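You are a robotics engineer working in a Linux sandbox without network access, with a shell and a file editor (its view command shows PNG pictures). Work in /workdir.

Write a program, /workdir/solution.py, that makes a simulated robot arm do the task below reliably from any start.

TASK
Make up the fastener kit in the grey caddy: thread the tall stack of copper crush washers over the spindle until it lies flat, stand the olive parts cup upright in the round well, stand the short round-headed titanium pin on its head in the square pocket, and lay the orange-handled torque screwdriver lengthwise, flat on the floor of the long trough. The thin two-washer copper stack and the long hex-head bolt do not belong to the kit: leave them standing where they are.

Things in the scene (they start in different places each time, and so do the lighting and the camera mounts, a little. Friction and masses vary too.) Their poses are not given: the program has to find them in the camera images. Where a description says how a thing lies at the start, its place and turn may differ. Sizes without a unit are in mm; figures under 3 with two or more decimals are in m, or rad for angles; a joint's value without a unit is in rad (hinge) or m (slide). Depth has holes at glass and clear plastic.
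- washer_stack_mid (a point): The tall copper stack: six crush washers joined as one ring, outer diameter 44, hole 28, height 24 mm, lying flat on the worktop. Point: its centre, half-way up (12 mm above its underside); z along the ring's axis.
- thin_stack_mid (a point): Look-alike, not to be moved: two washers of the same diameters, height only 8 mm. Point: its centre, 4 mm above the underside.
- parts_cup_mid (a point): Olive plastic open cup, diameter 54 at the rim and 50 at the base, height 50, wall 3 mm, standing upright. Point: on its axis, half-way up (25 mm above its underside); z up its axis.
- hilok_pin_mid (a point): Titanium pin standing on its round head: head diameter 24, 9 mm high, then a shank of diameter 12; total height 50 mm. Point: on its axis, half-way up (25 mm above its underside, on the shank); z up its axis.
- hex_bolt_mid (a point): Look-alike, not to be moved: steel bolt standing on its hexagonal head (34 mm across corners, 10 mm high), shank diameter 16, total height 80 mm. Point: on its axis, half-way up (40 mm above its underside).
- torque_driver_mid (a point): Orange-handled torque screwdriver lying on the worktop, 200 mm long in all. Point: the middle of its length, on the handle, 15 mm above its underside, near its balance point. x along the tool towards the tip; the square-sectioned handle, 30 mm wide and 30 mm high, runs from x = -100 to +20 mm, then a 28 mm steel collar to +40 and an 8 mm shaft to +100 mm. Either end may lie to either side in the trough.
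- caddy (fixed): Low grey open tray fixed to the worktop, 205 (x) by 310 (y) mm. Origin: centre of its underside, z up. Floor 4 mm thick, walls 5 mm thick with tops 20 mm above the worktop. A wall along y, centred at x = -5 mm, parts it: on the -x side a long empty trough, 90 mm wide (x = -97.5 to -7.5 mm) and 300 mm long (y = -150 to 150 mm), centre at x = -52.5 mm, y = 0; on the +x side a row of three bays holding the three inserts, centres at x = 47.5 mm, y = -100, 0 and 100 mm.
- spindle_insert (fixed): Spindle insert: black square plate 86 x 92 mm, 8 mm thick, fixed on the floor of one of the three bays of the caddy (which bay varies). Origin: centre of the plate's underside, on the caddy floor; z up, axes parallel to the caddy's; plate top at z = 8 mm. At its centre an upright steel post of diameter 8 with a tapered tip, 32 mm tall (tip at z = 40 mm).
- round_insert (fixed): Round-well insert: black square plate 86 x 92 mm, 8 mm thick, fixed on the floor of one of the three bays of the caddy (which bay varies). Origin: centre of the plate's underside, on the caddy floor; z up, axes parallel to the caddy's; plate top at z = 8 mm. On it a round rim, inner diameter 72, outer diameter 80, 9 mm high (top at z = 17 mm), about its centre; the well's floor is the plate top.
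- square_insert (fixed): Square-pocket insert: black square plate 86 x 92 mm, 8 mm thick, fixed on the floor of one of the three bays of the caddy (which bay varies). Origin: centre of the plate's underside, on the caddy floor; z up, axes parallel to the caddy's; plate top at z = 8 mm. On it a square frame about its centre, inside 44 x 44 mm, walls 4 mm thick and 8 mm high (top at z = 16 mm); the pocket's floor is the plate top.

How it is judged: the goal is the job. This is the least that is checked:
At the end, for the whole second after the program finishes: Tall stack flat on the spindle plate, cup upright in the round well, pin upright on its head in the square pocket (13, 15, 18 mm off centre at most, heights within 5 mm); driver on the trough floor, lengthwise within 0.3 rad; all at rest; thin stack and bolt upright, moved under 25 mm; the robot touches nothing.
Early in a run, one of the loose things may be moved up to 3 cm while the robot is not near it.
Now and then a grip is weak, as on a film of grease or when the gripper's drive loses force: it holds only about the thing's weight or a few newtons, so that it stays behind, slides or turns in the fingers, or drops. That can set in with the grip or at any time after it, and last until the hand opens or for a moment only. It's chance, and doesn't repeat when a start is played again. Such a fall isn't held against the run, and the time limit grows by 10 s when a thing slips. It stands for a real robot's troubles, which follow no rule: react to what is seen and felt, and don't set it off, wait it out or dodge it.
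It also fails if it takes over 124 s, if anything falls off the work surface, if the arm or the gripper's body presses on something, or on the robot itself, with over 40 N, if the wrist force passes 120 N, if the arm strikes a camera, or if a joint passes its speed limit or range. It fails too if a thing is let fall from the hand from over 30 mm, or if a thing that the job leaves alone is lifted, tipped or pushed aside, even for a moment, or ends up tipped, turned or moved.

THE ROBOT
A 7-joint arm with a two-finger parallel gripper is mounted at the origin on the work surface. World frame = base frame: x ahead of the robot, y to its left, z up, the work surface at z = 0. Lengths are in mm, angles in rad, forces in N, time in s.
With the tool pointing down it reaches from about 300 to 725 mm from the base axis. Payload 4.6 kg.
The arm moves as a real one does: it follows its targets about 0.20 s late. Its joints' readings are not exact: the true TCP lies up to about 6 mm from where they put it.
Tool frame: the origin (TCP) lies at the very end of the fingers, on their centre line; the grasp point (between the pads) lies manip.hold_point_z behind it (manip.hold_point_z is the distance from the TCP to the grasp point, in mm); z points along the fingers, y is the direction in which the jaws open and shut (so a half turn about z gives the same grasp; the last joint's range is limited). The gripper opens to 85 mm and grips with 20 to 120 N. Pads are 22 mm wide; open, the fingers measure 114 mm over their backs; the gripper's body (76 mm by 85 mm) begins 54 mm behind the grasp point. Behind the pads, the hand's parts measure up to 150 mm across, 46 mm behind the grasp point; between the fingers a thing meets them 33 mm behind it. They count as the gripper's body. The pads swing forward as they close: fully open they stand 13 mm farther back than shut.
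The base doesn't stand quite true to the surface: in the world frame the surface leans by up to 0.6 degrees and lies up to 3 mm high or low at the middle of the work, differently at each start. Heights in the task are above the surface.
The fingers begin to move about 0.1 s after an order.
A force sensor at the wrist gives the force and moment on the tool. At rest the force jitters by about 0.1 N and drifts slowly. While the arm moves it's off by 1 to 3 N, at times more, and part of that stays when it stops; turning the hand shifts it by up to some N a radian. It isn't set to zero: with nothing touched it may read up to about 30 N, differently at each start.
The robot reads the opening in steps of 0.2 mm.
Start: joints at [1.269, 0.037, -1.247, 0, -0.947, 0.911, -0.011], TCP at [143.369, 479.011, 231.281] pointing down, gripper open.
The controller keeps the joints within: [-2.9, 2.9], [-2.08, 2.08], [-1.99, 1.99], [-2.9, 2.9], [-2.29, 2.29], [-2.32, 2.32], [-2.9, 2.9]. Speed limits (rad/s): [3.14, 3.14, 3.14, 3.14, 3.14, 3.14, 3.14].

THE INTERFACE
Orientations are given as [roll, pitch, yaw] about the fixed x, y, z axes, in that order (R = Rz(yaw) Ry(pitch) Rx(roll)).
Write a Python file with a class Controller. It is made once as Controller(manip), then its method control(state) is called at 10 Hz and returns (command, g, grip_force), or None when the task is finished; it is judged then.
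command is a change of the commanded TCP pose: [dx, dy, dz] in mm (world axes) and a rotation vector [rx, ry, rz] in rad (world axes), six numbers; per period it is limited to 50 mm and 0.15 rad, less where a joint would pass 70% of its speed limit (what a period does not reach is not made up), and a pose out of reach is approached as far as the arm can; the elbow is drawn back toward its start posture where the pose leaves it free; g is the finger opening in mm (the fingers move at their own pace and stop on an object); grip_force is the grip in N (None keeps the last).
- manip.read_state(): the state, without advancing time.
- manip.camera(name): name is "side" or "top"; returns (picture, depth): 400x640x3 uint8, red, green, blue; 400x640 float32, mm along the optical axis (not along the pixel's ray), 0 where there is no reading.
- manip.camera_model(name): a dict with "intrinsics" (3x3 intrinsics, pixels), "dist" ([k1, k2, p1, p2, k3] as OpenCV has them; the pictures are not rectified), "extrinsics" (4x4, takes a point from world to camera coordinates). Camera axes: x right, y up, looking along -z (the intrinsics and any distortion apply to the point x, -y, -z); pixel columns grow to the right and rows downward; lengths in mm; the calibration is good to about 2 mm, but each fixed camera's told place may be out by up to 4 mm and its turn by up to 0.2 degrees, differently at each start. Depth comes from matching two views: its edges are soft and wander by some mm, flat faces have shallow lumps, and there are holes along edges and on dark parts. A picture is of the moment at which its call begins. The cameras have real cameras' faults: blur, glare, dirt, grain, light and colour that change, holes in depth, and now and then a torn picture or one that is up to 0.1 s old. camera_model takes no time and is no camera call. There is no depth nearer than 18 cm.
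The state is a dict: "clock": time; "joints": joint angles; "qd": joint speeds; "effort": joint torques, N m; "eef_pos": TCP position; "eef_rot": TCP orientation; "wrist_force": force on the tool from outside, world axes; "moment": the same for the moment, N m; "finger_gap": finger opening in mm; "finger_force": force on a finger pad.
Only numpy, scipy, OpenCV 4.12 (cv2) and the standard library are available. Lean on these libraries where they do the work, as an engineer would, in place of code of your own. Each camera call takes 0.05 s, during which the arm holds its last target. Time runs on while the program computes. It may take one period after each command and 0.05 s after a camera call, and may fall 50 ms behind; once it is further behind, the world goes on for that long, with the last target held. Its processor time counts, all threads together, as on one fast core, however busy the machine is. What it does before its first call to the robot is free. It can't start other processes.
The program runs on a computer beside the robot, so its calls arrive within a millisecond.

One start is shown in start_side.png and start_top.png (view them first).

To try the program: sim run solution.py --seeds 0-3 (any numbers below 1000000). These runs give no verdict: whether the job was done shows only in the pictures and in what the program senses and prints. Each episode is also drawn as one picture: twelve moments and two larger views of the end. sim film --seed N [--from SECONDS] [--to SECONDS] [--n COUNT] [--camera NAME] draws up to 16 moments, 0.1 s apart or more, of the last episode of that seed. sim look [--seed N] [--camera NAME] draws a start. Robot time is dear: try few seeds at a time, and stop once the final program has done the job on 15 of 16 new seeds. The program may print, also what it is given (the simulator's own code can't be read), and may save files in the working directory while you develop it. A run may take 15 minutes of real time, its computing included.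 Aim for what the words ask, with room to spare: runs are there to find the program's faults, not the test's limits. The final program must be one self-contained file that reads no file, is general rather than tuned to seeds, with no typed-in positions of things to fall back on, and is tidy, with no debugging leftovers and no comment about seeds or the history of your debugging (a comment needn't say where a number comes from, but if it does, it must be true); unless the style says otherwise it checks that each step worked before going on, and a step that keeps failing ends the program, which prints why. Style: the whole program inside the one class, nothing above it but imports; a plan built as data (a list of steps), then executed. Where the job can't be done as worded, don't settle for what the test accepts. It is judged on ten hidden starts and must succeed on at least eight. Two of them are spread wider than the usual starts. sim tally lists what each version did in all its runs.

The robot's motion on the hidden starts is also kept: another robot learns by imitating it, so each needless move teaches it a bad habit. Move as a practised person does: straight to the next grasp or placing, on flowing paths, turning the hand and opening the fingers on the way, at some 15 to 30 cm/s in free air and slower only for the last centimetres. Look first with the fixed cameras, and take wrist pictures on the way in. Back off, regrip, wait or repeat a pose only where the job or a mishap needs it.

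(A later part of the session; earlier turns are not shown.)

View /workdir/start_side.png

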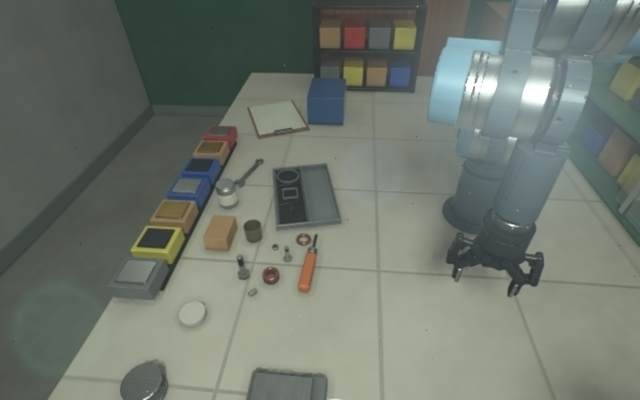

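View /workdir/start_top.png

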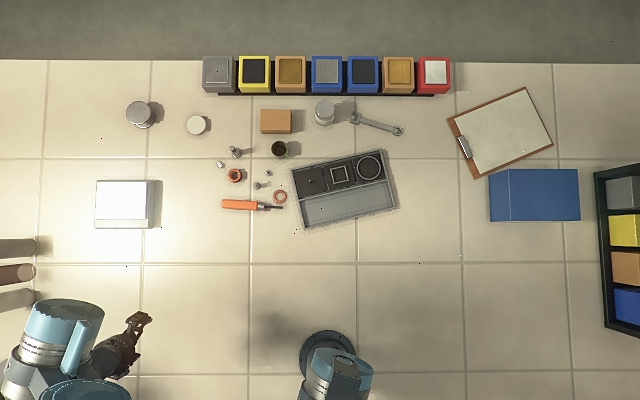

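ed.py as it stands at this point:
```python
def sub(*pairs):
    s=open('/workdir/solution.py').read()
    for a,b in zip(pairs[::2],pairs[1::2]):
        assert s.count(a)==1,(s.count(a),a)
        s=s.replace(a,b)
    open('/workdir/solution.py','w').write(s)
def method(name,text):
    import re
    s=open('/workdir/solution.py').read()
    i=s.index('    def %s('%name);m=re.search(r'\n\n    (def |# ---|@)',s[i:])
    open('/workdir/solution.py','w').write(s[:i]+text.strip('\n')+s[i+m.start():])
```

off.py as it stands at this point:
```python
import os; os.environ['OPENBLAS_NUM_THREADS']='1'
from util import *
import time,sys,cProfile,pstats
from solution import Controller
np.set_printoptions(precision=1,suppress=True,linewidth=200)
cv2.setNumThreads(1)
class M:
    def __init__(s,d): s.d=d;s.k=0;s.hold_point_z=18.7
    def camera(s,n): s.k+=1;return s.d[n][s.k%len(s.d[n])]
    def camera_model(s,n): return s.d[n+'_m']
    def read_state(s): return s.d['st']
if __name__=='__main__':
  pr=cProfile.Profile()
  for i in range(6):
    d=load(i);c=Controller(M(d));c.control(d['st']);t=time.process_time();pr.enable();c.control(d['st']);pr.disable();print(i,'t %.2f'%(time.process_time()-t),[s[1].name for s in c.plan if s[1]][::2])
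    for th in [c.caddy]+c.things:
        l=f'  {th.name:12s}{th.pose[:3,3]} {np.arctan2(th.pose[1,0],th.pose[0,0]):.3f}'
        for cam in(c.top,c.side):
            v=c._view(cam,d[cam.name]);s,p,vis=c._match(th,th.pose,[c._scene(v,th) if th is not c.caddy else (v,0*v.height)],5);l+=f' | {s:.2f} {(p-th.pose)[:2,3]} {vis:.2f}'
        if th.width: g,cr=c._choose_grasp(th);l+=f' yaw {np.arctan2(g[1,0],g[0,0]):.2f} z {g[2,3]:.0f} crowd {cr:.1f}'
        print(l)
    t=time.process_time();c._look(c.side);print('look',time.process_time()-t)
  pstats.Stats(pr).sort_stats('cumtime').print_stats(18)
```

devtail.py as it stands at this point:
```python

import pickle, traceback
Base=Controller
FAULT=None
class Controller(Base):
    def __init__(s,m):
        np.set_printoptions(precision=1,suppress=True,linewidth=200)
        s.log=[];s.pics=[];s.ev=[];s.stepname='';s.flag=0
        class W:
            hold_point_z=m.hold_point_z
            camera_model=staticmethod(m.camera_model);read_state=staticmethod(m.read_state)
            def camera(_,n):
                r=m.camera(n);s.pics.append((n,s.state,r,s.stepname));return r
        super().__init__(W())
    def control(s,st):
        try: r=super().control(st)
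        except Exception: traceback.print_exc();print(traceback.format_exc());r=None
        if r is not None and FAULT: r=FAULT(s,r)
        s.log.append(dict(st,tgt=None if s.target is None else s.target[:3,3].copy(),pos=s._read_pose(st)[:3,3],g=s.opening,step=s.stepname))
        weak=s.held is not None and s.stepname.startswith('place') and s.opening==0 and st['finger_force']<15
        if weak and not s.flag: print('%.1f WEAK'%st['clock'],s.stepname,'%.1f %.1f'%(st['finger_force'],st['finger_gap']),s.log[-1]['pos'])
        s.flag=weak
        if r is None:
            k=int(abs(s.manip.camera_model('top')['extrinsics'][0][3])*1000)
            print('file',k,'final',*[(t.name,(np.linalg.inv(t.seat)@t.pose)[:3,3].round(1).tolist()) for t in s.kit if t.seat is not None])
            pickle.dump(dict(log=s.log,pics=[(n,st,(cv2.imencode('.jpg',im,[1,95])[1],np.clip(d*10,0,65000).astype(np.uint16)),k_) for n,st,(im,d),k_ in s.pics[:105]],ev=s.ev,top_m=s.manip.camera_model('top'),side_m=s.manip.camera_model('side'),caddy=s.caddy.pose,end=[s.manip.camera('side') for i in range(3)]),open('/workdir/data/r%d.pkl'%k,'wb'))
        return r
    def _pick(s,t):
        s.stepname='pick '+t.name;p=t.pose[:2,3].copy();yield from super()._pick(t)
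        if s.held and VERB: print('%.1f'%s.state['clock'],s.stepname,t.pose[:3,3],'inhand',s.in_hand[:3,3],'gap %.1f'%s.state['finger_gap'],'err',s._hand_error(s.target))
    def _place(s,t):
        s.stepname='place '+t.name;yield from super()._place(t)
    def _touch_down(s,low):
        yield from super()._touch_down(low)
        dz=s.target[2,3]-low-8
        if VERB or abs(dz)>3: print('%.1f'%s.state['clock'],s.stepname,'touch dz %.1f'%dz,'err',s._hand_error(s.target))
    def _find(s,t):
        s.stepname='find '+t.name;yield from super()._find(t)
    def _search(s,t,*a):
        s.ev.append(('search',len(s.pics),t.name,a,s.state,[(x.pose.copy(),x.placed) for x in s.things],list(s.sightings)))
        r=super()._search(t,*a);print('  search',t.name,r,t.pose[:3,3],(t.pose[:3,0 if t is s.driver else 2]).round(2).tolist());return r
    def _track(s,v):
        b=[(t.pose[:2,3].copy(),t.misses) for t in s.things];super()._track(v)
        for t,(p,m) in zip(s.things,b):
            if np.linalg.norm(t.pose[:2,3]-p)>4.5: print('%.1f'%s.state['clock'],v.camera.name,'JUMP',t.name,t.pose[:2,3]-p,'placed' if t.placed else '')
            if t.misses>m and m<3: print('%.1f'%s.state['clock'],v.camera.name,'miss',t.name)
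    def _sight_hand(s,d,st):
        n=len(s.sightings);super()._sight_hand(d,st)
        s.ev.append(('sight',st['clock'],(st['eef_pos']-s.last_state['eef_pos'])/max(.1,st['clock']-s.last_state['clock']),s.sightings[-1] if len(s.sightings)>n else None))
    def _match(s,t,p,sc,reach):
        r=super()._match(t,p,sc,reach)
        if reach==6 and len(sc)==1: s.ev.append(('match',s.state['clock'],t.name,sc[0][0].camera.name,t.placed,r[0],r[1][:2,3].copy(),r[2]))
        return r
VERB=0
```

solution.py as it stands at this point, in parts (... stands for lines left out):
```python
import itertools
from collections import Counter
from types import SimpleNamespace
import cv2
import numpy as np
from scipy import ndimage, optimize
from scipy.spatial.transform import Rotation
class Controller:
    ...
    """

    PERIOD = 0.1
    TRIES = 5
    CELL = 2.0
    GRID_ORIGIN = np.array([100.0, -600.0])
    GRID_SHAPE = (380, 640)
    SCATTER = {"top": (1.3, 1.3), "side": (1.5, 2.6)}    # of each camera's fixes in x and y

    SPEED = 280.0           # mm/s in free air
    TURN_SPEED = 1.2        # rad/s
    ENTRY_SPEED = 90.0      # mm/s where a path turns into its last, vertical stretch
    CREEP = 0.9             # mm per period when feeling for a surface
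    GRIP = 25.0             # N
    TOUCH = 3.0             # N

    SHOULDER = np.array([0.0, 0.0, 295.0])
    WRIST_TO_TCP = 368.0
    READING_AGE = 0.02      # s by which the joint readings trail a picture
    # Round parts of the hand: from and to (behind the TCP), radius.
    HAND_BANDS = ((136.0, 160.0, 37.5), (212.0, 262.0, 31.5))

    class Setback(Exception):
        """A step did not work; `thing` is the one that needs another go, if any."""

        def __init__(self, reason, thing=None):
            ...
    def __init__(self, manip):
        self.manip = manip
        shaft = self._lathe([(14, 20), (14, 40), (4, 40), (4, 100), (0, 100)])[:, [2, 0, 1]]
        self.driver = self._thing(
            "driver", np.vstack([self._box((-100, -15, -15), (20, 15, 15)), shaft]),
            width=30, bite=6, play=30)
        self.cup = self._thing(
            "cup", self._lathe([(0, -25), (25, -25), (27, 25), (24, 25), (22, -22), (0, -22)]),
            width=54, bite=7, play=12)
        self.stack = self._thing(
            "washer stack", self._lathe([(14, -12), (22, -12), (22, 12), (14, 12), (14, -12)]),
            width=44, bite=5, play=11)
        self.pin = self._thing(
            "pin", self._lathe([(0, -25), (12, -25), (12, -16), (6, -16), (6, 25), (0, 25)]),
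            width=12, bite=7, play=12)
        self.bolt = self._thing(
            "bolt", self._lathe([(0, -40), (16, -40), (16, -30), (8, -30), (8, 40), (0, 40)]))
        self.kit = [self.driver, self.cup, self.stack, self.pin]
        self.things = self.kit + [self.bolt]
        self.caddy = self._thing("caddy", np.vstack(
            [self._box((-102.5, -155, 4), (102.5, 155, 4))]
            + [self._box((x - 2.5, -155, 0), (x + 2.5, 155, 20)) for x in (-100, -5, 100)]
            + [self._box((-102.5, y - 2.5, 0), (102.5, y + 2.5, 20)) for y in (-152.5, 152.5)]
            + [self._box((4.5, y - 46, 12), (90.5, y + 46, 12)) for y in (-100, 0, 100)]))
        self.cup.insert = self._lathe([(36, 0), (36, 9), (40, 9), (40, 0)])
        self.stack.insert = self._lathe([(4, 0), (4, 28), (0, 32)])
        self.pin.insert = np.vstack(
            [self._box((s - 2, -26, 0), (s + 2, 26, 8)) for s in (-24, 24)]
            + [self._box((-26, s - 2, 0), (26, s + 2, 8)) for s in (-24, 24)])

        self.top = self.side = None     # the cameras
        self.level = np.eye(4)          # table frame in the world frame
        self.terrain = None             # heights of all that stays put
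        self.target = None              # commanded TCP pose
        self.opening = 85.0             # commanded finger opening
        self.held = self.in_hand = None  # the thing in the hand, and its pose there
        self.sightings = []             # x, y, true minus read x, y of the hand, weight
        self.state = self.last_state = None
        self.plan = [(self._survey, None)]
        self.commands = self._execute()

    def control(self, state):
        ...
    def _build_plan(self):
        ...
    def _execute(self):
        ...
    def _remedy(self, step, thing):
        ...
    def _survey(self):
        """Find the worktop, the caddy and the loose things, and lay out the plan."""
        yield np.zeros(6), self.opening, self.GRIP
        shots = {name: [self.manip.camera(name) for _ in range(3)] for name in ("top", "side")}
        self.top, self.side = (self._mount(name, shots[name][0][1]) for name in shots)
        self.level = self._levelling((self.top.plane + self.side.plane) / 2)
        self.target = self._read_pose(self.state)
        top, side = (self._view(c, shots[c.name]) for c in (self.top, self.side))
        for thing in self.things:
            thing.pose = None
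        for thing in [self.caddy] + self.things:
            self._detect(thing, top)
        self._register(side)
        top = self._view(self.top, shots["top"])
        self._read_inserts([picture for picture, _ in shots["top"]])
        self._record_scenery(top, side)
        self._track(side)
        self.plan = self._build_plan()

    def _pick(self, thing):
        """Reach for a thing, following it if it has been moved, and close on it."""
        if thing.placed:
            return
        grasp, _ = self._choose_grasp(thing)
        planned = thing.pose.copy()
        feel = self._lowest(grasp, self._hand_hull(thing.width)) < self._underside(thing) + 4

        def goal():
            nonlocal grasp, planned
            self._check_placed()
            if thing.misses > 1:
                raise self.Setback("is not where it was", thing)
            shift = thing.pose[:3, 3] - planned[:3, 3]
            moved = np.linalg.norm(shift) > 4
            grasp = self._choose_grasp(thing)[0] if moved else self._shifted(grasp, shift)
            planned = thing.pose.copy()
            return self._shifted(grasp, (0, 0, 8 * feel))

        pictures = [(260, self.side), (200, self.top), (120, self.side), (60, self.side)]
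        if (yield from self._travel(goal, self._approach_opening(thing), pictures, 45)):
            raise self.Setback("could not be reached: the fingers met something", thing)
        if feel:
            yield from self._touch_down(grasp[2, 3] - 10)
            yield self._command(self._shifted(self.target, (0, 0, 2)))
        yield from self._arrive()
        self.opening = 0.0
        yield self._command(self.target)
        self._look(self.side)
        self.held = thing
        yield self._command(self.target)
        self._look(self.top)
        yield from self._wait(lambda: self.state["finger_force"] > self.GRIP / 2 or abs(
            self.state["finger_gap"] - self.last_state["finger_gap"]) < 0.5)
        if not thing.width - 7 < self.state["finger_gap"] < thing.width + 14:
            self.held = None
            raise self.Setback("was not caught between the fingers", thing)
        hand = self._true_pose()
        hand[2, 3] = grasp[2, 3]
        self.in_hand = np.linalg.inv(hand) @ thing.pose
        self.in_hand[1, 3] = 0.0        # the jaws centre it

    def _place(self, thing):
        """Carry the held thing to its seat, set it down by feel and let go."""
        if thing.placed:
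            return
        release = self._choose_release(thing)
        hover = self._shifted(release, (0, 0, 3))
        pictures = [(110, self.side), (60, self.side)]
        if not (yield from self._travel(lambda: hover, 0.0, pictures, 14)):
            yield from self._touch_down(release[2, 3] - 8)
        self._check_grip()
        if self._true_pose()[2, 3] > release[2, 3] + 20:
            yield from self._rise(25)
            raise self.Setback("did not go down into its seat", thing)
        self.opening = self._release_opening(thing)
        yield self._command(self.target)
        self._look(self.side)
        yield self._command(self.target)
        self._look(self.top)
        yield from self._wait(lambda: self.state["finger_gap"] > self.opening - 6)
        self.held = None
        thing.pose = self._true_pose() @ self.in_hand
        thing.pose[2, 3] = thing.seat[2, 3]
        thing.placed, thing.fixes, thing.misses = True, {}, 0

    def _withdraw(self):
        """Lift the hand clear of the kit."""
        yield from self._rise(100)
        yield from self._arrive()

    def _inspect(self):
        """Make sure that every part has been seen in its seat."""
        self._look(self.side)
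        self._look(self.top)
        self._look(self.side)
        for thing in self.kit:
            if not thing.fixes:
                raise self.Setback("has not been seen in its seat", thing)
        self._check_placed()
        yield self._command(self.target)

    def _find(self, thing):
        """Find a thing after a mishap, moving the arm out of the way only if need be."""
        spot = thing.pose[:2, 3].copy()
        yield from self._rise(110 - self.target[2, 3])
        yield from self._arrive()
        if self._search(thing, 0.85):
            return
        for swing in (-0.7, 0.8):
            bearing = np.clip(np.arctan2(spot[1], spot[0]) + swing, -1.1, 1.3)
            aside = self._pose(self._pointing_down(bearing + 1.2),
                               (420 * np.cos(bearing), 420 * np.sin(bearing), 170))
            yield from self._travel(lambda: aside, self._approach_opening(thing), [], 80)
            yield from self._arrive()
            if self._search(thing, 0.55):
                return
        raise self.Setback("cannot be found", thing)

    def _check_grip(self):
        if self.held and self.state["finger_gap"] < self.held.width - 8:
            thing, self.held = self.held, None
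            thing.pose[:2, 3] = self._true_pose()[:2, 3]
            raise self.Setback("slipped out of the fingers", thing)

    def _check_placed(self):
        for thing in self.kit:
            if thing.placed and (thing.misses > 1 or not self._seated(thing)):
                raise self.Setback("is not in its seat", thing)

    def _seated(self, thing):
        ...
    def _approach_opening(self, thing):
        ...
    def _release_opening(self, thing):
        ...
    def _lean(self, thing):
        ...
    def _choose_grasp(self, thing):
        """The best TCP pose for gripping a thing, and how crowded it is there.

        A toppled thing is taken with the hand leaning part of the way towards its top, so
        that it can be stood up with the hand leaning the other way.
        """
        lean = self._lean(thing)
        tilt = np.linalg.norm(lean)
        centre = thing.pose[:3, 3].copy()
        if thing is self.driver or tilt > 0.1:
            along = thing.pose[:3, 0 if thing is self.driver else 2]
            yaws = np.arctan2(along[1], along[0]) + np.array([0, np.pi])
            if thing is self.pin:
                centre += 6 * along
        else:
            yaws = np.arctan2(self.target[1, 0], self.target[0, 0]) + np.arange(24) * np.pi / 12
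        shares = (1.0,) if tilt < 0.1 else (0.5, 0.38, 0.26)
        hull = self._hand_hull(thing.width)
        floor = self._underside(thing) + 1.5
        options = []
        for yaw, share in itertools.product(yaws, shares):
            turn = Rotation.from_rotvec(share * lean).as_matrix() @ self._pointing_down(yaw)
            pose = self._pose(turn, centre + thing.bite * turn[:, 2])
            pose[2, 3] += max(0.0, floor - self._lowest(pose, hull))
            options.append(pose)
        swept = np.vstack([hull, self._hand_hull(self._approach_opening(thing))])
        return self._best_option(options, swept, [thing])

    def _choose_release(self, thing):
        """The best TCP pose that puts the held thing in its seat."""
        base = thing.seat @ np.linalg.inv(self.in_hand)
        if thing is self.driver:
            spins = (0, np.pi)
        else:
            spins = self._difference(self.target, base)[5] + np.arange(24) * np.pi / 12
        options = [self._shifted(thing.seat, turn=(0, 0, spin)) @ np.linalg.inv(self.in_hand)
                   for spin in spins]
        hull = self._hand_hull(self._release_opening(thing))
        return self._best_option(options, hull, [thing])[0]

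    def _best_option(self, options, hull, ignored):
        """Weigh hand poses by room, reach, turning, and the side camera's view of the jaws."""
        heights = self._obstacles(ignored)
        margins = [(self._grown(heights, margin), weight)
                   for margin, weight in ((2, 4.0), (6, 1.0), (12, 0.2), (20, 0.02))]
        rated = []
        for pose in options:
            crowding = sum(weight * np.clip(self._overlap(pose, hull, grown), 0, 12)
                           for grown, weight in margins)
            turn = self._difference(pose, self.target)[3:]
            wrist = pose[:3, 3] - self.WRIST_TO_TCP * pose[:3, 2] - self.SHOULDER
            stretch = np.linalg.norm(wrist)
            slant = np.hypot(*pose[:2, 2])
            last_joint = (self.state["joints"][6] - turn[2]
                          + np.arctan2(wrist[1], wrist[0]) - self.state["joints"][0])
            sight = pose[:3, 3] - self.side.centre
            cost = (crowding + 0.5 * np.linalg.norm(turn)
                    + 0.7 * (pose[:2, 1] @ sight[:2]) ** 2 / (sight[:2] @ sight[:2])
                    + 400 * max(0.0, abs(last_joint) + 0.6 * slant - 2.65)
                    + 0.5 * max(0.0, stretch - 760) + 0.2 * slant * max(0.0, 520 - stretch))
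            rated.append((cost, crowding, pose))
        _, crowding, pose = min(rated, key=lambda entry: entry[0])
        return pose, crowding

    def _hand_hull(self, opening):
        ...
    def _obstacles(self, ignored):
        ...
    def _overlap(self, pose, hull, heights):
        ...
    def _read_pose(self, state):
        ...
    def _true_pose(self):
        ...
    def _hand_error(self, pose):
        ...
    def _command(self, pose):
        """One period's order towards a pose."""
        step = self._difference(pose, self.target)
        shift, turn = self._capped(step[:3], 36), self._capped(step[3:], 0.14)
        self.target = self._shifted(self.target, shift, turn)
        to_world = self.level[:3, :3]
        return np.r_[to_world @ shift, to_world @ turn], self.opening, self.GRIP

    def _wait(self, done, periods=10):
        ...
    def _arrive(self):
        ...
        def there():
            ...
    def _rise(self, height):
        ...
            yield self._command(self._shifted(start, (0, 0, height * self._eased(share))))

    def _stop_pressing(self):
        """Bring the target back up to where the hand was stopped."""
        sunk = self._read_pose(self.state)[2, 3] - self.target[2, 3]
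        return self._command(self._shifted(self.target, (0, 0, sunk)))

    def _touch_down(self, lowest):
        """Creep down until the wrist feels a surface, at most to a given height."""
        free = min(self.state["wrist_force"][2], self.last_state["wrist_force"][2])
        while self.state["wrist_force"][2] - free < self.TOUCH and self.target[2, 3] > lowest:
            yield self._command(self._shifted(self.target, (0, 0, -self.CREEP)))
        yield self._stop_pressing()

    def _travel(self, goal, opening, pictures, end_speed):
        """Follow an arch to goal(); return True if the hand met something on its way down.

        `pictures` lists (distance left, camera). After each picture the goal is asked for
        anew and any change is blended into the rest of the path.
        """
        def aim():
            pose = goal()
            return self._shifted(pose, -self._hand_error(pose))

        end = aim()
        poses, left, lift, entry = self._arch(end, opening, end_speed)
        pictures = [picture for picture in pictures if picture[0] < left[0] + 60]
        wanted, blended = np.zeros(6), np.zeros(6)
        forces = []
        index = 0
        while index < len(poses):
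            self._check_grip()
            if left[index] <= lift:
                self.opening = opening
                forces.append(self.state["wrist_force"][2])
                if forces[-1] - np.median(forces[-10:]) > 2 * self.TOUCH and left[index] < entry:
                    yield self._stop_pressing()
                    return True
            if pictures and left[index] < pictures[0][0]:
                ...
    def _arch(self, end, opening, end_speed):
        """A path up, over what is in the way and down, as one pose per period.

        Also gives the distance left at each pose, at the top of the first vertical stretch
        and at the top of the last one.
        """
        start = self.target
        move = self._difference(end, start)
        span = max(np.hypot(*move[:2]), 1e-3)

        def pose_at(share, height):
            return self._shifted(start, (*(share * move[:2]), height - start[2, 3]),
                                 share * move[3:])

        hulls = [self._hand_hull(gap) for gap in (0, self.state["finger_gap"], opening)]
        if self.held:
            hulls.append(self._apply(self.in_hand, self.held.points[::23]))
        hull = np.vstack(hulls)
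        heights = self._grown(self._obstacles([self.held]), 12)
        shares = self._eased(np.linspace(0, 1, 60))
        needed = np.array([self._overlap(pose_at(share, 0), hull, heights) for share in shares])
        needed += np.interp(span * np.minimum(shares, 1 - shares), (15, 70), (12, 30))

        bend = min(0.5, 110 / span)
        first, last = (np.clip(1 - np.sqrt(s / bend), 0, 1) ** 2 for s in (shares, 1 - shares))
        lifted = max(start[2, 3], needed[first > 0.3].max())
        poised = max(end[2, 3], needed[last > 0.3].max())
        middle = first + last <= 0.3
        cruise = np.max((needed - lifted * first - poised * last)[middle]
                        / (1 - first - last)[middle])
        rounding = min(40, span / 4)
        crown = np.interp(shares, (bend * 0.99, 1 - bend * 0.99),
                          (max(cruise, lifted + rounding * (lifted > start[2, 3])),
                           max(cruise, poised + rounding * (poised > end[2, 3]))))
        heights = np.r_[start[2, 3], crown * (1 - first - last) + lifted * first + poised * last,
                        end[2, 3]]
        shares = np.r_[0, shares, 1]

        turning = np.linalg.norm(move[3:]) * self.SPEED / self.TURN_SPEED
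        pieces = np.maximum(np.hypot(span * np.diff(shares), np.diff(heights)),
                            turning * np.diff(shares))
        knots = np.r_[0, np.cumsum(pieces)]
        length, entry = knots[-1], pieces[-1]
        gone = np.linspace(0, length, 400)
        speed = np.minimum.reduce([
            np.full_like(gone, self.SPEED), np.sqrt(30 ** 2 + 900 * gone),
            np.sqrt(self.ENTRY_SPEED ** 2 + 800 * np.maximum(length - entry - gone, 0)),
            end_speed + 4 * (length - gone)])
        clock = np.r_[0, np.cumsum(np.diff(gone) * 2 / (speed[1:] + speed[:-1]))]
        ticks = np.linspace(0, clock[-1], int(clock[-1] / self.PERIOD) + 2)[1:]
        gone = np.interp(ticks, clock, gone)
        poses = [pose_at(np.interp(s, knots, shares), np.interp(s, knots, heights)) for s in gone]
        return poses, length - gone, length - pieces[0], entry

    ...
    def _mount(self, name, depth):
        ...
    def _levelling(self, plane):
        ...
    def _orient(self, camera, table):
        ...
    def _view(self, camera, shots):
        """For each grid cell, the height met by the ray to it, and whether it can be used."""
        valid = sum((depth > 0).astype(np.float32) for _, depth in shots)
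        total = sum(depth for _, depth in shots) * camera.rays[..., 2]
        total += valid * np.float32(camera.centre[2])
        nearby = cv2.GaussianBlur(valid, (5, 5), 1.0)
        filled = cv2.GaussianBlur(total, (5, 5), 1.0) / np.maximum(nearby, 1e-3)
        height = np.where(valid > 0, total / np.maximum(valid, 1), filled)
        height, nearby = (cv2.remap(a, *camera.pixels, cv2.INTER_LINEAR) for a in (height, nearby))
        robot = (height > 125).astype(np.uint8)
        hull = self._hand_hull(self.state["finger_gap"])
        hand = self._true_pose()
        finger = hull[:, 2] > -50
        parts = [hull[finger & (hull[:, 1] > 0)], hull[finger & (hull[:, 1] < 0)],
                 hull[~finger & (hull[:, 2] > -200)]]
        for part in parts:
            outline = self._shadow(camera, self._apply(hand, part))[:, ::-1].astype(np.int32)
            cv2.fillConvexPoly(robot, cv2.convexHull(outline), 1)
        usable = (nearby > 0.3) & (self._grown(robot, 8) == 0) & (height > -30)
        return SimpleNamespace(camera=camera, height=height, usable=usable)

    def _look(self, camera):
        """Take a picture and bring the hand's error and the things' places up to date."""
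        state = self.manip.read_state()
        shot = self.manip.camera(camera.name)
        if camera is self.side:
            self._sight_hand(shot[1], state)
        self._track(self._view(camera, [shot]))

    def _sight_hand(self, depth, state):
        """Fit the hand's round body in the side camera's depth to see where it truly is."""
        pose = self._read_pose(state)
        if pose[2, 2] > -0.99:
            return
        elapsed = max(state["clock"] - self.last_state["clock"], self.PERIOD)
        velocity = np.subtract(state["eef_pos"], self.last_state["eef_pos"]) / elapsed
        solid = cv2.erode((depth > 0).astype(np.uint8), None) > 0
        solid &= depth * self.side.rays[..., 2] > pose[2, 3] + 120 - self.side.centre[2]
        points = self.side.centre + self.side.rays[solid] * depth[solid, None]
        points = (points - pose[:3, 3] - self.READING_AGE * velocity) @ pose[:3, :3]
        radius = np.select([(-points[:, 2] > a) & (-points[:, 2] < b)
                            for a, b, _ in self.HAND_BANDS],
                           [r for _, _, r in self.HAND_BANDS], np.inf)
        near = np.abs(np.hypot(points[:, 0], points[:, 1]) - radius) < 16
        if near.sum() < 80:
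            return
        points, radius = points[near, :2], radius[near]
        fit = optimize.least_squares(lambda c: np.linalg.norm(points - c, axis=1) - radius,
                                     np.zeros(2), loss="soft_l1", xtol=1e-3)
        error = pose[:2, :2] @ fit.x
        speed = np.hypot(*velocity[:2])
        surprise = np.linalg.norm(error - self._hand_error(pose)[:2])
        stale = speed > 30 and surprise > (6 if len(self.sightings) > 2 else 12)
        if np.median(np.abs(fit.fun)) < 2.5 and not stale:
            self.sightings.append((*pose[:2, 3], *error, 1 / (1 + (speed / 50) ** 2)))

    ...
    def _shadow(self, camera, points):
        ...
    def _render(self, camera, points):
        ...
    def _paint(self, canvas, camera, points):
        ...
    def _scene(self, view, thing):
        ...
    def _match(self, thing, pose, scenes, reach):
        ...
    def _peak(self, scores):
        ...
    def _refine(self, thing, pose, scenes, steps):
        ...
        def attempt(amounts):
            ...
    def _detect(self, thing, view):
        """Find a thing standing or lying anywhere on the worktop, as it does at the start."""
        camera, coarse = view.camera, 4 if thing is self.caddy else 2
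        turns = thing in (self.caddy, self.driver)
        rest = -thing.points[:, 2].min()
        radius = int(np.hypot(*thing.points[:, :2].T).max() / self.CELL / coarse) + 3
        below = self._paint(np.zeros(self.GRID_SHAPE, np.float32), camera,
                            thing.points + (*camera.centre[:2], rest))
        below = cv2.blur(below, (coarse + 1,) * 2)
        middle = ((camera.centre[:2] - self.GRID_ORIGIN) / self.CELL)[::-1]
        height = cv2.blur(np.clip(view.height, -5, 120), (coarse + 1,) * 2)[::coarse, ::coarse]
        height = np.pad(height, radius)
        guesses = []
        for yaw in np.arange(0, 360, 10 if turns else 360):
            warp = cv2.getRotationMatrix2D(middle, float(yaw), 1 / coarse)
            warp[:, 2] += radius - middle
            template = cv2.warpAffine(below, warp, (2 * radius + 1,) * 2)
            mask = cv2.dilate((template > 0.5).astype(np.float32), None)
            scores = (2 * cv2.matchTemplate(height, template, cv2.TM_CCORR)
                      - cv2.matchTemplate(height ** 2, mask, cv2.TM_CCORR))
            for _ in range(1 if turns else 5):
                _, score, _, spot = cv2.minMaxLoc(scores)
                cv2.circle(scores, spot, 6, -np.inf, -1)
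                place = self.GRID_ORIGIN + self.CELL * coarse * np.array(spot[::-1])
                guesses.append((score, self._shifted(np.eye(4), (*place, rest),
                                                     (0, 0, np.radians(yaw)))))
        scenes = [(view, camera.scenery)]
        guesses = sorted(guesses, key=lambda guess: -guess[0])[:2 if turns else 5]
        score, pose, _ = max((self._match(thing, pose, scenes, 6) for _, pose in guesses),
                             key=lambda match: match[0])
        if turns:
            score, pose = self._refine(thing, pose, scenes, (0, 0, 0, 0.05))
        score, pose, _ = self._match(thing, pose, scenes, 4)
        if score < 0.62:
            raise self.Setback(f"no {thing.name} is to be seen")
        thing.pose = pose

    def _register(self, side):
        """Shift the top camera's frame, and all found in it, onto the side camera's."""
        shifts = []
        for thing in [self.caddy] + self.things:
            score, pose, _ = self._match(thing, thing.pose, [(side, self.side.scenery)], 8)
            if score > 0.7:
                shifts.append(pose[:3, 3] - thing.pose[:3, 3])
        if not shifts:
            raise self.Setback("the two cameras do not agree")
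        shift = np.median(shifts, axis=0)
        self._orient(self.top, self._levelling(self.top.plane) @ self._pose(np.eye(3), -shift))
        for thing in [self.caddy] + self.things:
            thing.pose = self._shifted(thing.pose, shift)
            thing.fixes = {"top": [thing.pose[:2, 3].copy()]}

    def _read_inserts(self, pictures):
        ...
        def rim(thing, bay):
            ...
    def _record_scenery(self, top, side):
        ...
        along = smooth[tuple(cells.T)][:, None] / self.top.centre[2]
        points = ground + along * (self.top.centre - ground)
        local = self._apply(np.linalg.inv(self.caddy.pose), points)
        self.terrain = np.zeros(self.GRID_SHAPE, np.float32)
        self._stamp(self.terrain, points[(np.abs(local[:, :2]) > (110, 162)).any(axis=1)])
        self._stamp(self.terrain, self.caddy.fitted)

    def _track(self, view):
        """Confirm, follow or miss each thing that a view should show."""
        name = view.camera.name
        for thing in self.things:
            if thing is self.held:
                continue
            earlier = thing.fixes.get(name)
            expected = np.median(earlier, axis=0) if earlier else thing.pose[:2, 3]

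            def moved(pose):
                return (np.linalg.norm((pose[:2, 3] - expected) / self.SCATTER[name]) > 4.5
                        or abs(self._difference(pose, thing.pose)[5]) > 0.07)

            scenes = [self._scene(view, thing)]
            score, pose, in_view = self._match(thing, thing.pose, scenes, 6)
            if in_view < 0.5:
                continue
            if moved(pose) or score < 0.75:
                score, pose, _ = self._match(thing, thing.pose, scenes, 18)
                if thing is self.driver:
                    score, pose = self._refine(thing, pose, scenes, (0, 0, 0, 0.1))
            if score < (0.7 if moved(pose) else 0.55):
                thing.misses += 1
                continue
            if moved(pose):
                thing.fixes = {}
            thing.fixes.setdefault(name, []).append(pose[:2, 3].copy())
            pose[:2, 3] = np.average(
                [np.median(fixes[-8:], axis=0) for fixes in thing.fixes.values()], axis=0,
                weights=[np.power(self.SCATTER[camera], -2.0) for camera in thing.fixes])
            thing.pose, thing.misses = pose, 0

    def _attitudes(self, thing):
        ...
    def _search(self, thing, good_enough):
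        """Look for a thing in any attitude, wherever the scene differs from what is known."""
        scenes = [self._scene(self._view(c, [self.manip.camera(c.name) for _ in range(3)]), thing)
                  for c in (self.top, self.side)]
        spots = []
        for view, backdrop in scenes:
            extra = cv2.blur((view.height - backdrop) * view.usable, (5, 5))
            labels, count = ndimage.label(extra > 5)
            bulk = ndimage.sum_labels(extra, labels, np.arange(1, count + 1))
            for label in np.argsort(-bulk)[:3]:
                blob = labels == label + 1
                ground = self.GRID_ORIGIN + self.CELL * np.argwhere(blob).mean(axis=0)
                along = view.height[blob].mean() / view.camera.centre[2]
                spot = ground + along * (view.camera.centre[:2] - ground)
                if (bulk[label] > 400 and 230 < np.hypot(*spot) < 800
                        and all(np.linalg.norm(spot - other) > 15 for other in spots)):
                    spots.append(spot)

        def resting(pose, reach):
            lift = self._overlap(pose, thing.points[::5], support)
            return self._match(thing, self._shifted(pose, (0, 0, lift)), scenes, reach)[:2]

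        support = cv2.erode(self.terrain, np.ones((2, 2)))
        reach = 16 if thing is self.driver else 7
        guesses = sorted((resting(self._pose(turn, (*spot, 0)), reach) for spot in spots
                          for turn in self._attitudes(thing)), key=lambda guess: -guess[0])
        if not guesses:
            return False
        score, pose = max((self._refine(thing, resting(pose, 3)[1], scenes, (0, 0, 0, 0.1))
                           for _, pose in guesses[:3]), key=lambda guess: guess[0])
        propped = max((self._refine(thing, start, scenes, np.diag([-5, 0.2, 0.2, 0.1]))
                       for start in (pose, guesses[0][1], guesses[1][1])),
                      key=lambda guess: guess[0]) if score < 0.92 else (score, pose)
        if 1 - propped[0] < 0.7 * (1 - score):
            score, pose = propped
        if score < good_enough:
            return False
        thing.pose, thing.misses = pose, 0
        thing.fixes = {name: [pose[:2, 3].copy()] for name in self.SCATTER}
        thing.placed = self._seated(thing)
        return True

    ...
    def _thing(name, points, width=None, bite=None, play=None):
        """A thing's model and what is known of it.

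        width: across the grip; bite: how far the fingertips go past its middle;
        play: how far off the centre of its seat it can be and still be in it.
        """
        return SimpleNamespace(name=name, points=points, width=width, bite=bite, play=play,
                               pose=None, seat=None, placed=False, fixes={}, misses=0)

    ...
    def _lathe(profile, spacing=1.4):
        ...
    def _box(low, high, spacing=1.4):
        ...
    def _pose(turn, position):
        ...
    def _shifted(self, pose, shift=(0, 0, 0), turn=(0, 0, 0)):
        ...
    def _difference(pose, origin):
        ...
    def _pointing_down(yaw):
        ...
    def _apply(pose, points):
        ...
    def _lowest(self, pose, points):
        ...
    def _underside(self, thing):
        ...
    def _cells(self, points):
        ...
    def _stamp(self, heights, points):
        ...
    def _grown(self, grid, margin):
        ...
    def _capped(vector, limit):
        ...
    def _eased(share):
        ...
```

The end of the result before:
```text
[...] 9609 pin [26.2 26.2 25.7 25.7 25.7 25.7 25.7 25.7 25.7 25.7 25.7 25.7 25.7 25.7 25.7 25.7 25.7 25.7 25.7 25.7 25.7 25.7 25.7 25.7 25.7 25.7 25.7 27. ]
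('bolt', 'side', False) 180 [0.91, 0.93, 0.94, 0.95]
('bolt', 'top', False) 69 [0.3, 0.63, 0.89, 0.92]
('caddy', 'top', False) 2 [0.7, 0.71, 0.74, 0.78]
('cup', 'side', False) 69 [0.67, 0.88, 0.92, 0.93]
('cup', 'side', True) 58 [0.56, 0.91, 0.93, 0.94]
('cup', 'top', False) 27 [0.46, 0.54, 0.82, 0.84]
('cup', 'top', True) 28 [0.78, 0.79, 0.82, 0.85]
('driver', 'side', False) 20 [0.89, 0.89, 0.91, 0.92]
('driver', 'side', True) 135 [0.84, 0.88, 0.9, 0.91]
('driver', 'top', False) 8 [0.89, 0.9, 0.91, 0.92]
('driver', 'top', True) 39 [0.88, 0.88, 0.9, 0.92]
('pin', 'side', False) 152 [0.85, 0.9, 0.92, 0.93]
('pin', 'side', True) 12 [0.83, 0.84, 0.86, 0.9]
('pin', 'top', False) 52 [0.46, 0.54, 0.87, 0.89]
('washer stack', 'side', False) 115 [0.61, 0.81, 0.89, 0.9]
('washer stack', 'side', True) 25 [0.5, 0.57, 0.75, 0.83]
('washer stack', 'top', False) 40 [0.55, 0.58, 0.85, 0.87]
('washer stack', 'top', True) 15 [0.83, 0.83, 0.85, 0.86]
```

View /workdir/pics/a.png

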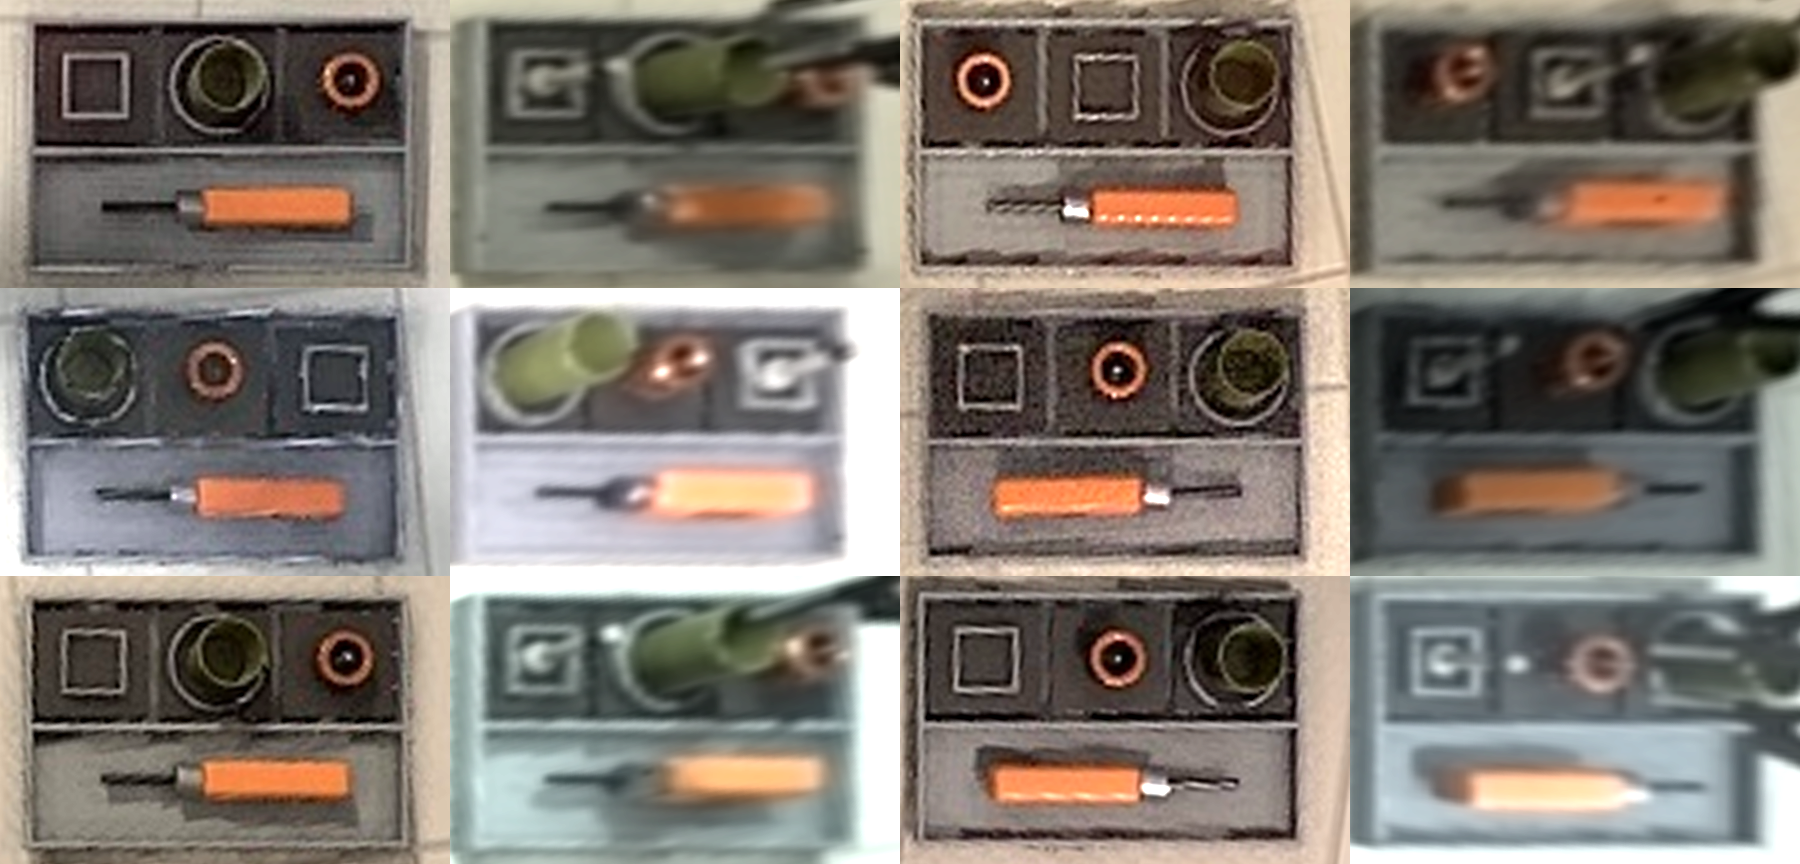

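```bash
cd /workdir; python3 - <<'E'
from ed import *
sub('    READING_AGE = 0.02      # s by which the joint readings trail a picture\n','',
'(points - pose[:3, 3] - self.READING_AGE * velocity)','(points - pose[:3, 3])',
'stale = speed > 30 and surprise > (6 if len(self.sightings) > 2 else 12)','stale = speed > 30 and surprise > (4.5 if len(self.sightings) > 3 else 12)',
'1 / (1 + (speed / 50) ** 2)','1 / (1 + (speed / 100) ** 2)',
'''    TOUCH = 3.0             # N
''','''    FIRM_GRIP = 60.0        # N, once a thing has stirred in the fingers
    TOUCH = 5.0             # N
''',
'''        self.opening = 85.0             # commanded finger opening
''','''        self.opening = 85.0             # commanded finger opening
        self.grip = self.GRIP           # commanded grip force
        self.pad_force = None           # what the pads felt when the held thing was lifted
''',
'self.opening, self.GRIP\n        shots','self.opening, self.grip\n        shots','to_world @ turn], self.opening, self.GRIP','to_world @ turn], self.opening, self.grip',
'self._match(thing, pose, scenes, 6) for _, pose in guesses','self._match(thing, pose, scenes, reach) for _, pose in guesses',
'''        scenes = [(view, camera.scenery)]
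''','''        scenes = [(view, camera.scenery)]
        reach = 7 + int(rest / 4)       # tall things seem further out than they are
''',
'''        crown = np.interp(shares, (bend * 0.99, 1 - bend * 0.99),
''','''        crown = np.interp(shares, (bend / 2, 1 - bend / 2),
''',
'''        lifted = max(start[2, 3], needed[first > 0.3].max())
''','''        lifted = max(start[2, 3] + self._grip_depth(), needed[first > 0.3].max())
''',
'''        for part in parts:
''','''        if self.held:
            parts.append(self._apply(self.in_hand, self.held.points[::23]))
        for part in parts:
''',
'''            thing.fixes = {"top": [thing''','''            thing.fixes = {"top": [thing''',
'if not thing.fixes:','if not thing.fixes.keys() - {"hand"}:',
'''    SCATTER = {"top": (1.3, 1.3), "side": (1.5, 2.6)}    # of each camera's fixes in x and y
''','''    # Scatter in x and y of a thing's place, by where the fix comes from.
    SCATTER = {"top": (1.3, 1.3), "side": (1.5, 2.6), "hand": (2.0, 2.0)}
''','for name in self.SCATTER}','for name in ("top", "side")}',
'''        yield from self._rise(110 - self.target[2, 3])
''','''        yield from self._rise(70 - self.target[2, 3])
''',
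'''                if forces[-1] - np.median(forces[-10:]) > 2 * self.TOUCH and left[index] < entry:
                    yield self._stop_pressing()
                    return True
''','''                if forces[-1] - np.median(forces[-10:]) > 1.5 * self.TOUCH and left[index] < entry:
                    yield self._stop_pressing()
                    return True
            if self.held and index > 1:
                self._mind_grip()
                if self.grip > self.GRIP and left[index] < min(entry, self._grip_depth()):
                    break       # it may hang lower now: the rest of the way goes by feel
''',
'''    def _check_placed(self):''','''    def _mind_grip(self):
        """Squeeze harder if the force on the pads changes while a thing is carried."""
        force = self.state["finger_force"]
        if self.pad_force is None:
            self.pad_force = np.clip(force, self.GRIP - 0.5, self.GRIP + 1.5)
        if abs(force - self.pad_force) > 1.3:
            self.grip = self.FIRM_GRIP

    def _grip_depth(self):
        """How far the held thing reaches in between the fingers."""
        return -self._lowest(self.in_hand, self.held.points[::23]) if self.held else 0.0

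    def _check_placed(self):''',
'''        options = []
        for yaw, share''','''        options = []
        for yaw, share''',
'''            options.append(pose)
''','''            options.append((pose, 20 * (shares[0] - share)))
''',
'''        options = [self._shifted(thing.seat, turn=(0, 0, spin)) @ np.linalg.inv(self.in_hand)
                   for spin in spins]''','''        options = [(self._shifted(thing.seat, turn=(0, 0, spin)) @ np.linalg.inv(self.in_hand), 0)
                   for spin in spins]''',
'''        """Weigh hand poses by room, reach, turning, and the side camera's view of the jaws."""''','''        """Weigh (pose, handicap) pairs by room, reach, turning and the view into the jaws."""''',
'for pose in options:','for pose, handicap in options:','cost = (crowding + 0.5','cost = (handicap + crowding + 0.5')
method('_pick','''
    def _pick(self, thing):
        """Reach for a thing, following it if it has been moved, and close on it."""
        if thing.placed:
            return
        self.grip, self.pad_force = self.GRIP, None
        grasp, _ = self._choose_grasp(thing)
        planned = thing.pose.copy()
        # Fingertips that have to come close to a surface go the last stretch by feel.
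        room = -self._overlap(grasp, self._hand_hull(thing.width), self._grown(self.terrain, 2))
        by_feel = min(9 - room, 16) if room < 4 and thing.fallen else 0

        def goal():
            nonlocal grasp, planned
            self._check_placed()
            if thing.misses > 1:
                raise self.Setback("is not where it was", thing)
            change = self._difference(thing.pose, planned)
            moved = np.linalg.norm(change[:3]) > 4 or abs(change[5]) > 0.05
            grasp = self._choose_grasp(thing)[0] if moved else self._shifted(grasp, change[:3])
            planned = thing.pose.copy()
            return self._shifted(grasp, (0, 0, by_feel))

        pictures = [(260, self.side), (200, self.top), (120, self.side), (50, self.side)]
        touched = yield from self._travel(goal, self._approach_opening(thing), pictures,
                                          15 if by_feel else 45)
        if touched and self.target[2, 3] > grasp[2, 3] + 10:
            raise self.Setback("could not be reached: the fingers met something", thing)
        if by_feel and not touched:
            yield from self._touch_down(grasp[2, 3] - 8)
        if by_feel or touched:
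            yield self._command(self._shifted(self.target, (0, 0, 2)))
        yield from self._arrive()

        self.opening = 0.0
        for camera in (self.side, self.top):
            yield self._command(self.target)
            self._look(camera, skip=thing)
        yield from self._wait(lambda: self.state["finger_force"] > self.GRIP / 2 or abs(
            self.state["finger_gap"] - self.last_state["finger_gap"]) < 0.5)
        if not thing.width - 7 < self.state["finger_gap"] < thing.width + 14:
            self.opening = self._approach_opening(thing)
            yield from self._wait(lambda: self.state["finger_gap"] > self.opening - 3)
            raise self.Setback("was not caught between the fingers", thing)
        hand = self._true_pose()
        if by_feel and hand[2, 3] < grasp[2, 3] + 4:
            hand[2, 3] = grasp[2, 3]
        self.held, self.in_hand = thing, np.linalg.inv(hand) @ thing.pose
        self.in_hand[1, 3] = 0.0        # the jaws centre it
''')
method('_place','''
    def _place(self, thing):
        """Carry the held thing to its seat, set it down by feel and let go."""
        if thing.placed:
            return
        release = self._choose_release(thing)
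        hover = self._shifted(release, (0, 0, 8 if thing.fallen else 3))
        pictures = [(110, self.side), (60, self.side)]
        if not (yield from self._travel(lambda: hover, 0.0, pictures, 14)):
            yield from self._touch_down(release[2, 3] - 8)
        self._check_grip()
        self.grip, self.pad_force = self.GRIP, None
        if self._true_pose()[2, 3] > release[2, 3] + self._grip_depth() + 2:
            yield from self._rise(25)
            raise self.Setback("did not go down into its seat", thing)
        self.opening = self._release_opening(thing)
        for camera in (self.side, self.top):
            yield self._command(self.target)
            self._look(camera)
        if not (yield from self._wait(lambda: self.state["finger_gap"] > self.opening - 6)):
            raise self.Setback("was not let go: the fingers did not open", thing)
        thing.pose, self.held = release @ self.in_hand, None
        thing.placed, thing.misses = True, 0
        thing.fixes = {"hand": [thing.pose[:2, 3].copy()]}
''')
method('_touch_down','''
    def _touch_down(self, lowest):
        """Creep down until the wrist feels a surface, at most to a given height.

        A thing that has stirred in the fingers has further to go, and is pressed harder so
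        that it comes level.
        """
        creep, touch = self.CREEP, self.TOUCH
        if self.grip > self.GRIP:
            creep, touch = 1.6 * creep, 2.5 * touch
        free = min(self.state["wrist_force"][2], self.last_state["wrist_force"][2])
        while self.state["wrist_force"][2] - free < touch and self.target[2, 3] > lowest:
            self._check_grip()
            yield self._command(self._shifted(self.target, (0, 0, -creep)))
        yield self._stop_pressing()
''')
sub('def _look(self, camera):','def _look(self, camera, skip=None):','self._track(self._view(camera, [shot]))','self._track(self._view(camera, [shot]), skip or self.held)',
'def _track(self, view):','def _track(self, view, skip=None):','''            if thing is self.held:
                continue
            earlier''','''            if thing is skip:
                continue
            earlier''',
'thing.pose, thing.misses = pose, 0\n        thing.fixes = {name','thing.pose, thing.misses = pose, 0\n        thing.fallen = np.linalg.norm(self._lean(thing)) > 0.1 or self._underside(thing) > 2\n        thing.fixes = {name',
'pose=None, seat=None, placed=False, fixes={}, misses=0)','pose=None, seat=None, placed=False, fallen=False,\n                               fixes={}, misses=0)')
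s=open('devtail.py').read()
s=s.replace("def _track(s,v):","def _track(s,v,skip=None):").replace("super()._track(v)","super()._track(v,skip)")
s=s.replace("VERB=0","""    def _mind_grip(s):
        g=s.grip;super()._mind_grip()
        if s.grip>g: print('%.1f STIR'%s.state['clock'],s.stepname,'%.1f %.1f'%(s.pad_force,s.state['finger_force']))
VERB=0
def dropper(names):
    done=set();rng=np.random.default_rng();at={n:rng.uniform(50,260) for n in names};st={}
    def f(s,r):
        t=s.held
        if t and t.name in names and t.name not in done and s.state['eef_pos'][2]>45 and np.linalg.norm(s.state['eef_pos'][:2]-t.seat[:2,3])<at[t.name]:
            done.add(t.name);st['n']=2;st['g']=t.width+6;print('%.1f INJECT'%s.state['clock'],t.name,s.state['eef_pos'])
        if st.get('n'): st['n']-=1;return r[0],st['g'],r[2]
        return r
    return f
""")
open('devtail.py','w').write(s)
E
python3 off.py | grep -E "^[0-9] t"; (cat solution.py devtail.py; echo "FAULT=dropper(['pin','cup','washer stack','driver'])") > dev.py; time sim run dev.py --seeds 9-11
```

```text
0 t 0.86 ['driver', 'cup', 'washer stack', 'pin']
1 t 0.87 ['driver', 'cup', 'washer stack', 'pin']
2 t 1.02 ['driver', 'cup', 'washer stack', 'pin']
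3 t 0.84 ['driver', 'cup', 'washer stack', 'pin']
4 t 0.85 ['driver', 'cup', 'washer stack', 'pin']
5 t 0.88 ['driver', 'cup', 'washer stack', 'pin']
seed 9: stopped at 49.56 s: the force at the wrist passed 120 N (49.56 s, 4.13 s of it while the program computed)
  peaks (forces smoothed over 0.04 s; joint_speed as a share of its limit): {'wrist_N': 120.89, 'joint_speed': 0.42}
  printed:
    1.9 side JUMP cup [-13.4  20.3] 
    6.0 INJECT driver [479.  -25.8  89. ]
    6.2 STIR place driver 24.7 0.0
    6.2 WEAK place driver 0.0 36.0 [486.  -79.9  92.5]
    6.6 s: the driver slipped out of the fingers; trying again.
      search driver True [ 493.4 -162.3   19. ] [0.02, -1.0, 0.0]
    14.5 INJECT cup [ 582.3 -123.    89.1]
    14.8 STIR place cup 26.4 0.0
    14.8 WEAK place cup 0.0 60.0 [ 593.6 -167.1   82.4]
    15.2 place cup touch dz 28.7 err [4.  1.6 0. ]
    15.2 s: the cup slipped out of the fingers; trying again.
      search cup True [ 623.5 -187.1   46. ] [0.0, 0.0, 1.0]
    19.6 place cup touch dz 7.7 err [4.3 1.8 0. ]
    20.6 side JUMP cup [10.1  1.1] placed
    23.4 INJECT washer stack [446.8  27.7  48.7]
    23.6 STIR place washer stack 25.7 0.0
    23.6 WEAK place washer stack 0.0 49.9 [479.3   0.1  73.4]
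    23.9 s: the washer stack slipped out of the fingers; trying again.
      search washer stack True [498.4  19.8  22. ] [-0.31, 0.95, 0.0]
    31.4 place washer stack touch dz 8.8 err [3.8 1.6 0. ]
    38.0 INJECT pin [ 611.  -202.7  108.9]
    38.2 STIR place pin 26.2 0.0
    38.2 WEAK place pin 0.0 17.9 [ 612.7 -255.1  100.9]
    38.5 s: the pin slipped out of the fingers; trying again.
      search pin False [ 618.1 -286.4   25. ] [0.0, 0.0, 1.0]
      search pin True [492.9 -33.3  14.9] [0.03, 0.99, 0.1]
    46.9 pick pin touch dz -5.3 err [3.6 1.7 0. ]
    48.9 side miss driver
    49.0 STIR place pin 25.6 30.8
    49.1 side miss driver
seed 10: stopped at 11.22 s: the force at the wrist passed 120 N (11.22 s, 2.17 s of it while the program computed)
  peaks (forces smoothed over 0.04 s; joint_speed as a share of its limit): {'wrist_N': 122.03, 'joint_speed': 0.28}
  printed:
    5.2 INJECT driver [395.6 107.4  74.3]
    5.5 STIR place driver 24.9 0.0
    5.5 WEAK place driver 0.0 36.0 [412.6  54.9  72.6]
    5.8 s: the driver slipped out of the fingers; trying again.
      search driver True [421.6  34.5  15. ] [-0.45, -0.89, 0.0]
seed 11: ran (84.84 s, 5.84 s of it while the program computed)
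  peaks (forces smoothed over 0.04 s; joint_speed as a share of its limit): {'wrist_N': 40.36, 'joint_speed': 0.55}
  printed:
    2.7 side JUMP washer stack [  7.9 -20.5] 
    4.2 STIR place driver 24.5 8.9
    4.2 WEAK place driver 8.9 29.8 [331.4 266.9  10.9]
    4.5 s: the driver slipped out of the fingers; trying again.
      search driver True [336.6 269.1  15. ] [0.99, -0.16, 0.0]
    10.0 INJECT driver [347.2 -85.2  69.1]
    10.3 STIR place driver 25.9 0.0
    10.3 WEAK place driver 0.0 36.0 [ 348.5 -130.5   62.9]
    10.6 s: the driver slipped out of the fingers; trying again.
      search driver True [ 353.6 -126.    15. ] [0.32, 0.95, 0.01]
    18.6 INJECT cup [494.5  47.1 131.2]
    18.8 STIR place cup 26.2 0.0
    18.8 WEAK place cup 0.0 60.0 [483.8 -16.8 129.1]
    19.1 s: the cup slipped out of the fingers; trying again.
      search cup True [466.7 -51.3  46.9] [-1.0, -0.05, 0.0]
    28.4 side JUMP cup [5.3 7.9] placed
    31.9 INJECT washer stack [ 473.7 -128.9  102.6]
    32.1 STIR place washer stack 25.7 0.0
    32.1 WEAK place washer stack 0.0 50.0 [ 456.6 -180.5  105.1]
    32.5 s: the washer stack slipped out of the fingers; trying again.
      search washer stack True [ 422.6 -178.7   27.5] [-0.4, 0.09, 0.91]
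    34.1 top miss cup
    36.0 top miss cup
    40.1 place washer stack touch dz -3.6 err [ 5.2 -5.4  0. ]
    40.3 top miss cup
    43.1 top miss cup
    43.1 top JUMP washer stack [0.1 6. ] placed
    43.1 s: the cup is not in its seat; trying again.
      search cup True [475.9 -85.4  39. ] [0.35, -0.94, 0.0]
    51.6 place cup touch dz -3.2 err [ 5.2 -4.   0. ]
    58.8 INJECT pin [442.1 -97.  109.4]
    59.0 STIR place pin 25.6 0.0
    59.0 WEAK place pin 0.0 17.9 [ 443.8 -147.8   99.5]
    59.3 s: the pin slipped out of the fingers; trying again.
      search pin False [ 450.8 -183.7   25. ] [0.0, 0.0, 1.0]
      search pin False [ 450.8 -183.7   25. ] [0.0, 0.0, 1.0]
      search pin True [ 445.2 -157.6   17.2] [-0.86, -0.25, -0.44]
    66.8 side JUMP cup [ 1.  10.6] placed
    71.2 STIR place pin 24.5 20.8
    71.4 s: the pin slipped out of the fingers; trying again.
      search pin False [ 443.8 -157.    17.2] [-0.86, -0.25, -0.44]
      search pin True [ 463.  -156.    24.9] [0.38, 0.91, -0.14]
    83.3 s: the kit is complete.
    file 36996 final ('driver', [38.9, 8.7, -4.0]) ('cup', [-0.6, 9.3, 0.0]) ('washer stack', [-2.0, 6.2, 0.0]) ('pin', [1.8, 1.7, 0.0])
seed 9 drawn, picture: /workdir/pics/film_19_9.png
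seed 10 drawn, picture: /workdir/pics/film_19_10.png
seed 11 drawn, picture: /workdir/pics/film_19_11.png
3 run

real	3m58.418s
user	0m0.033s
sys	0m0.011s
```

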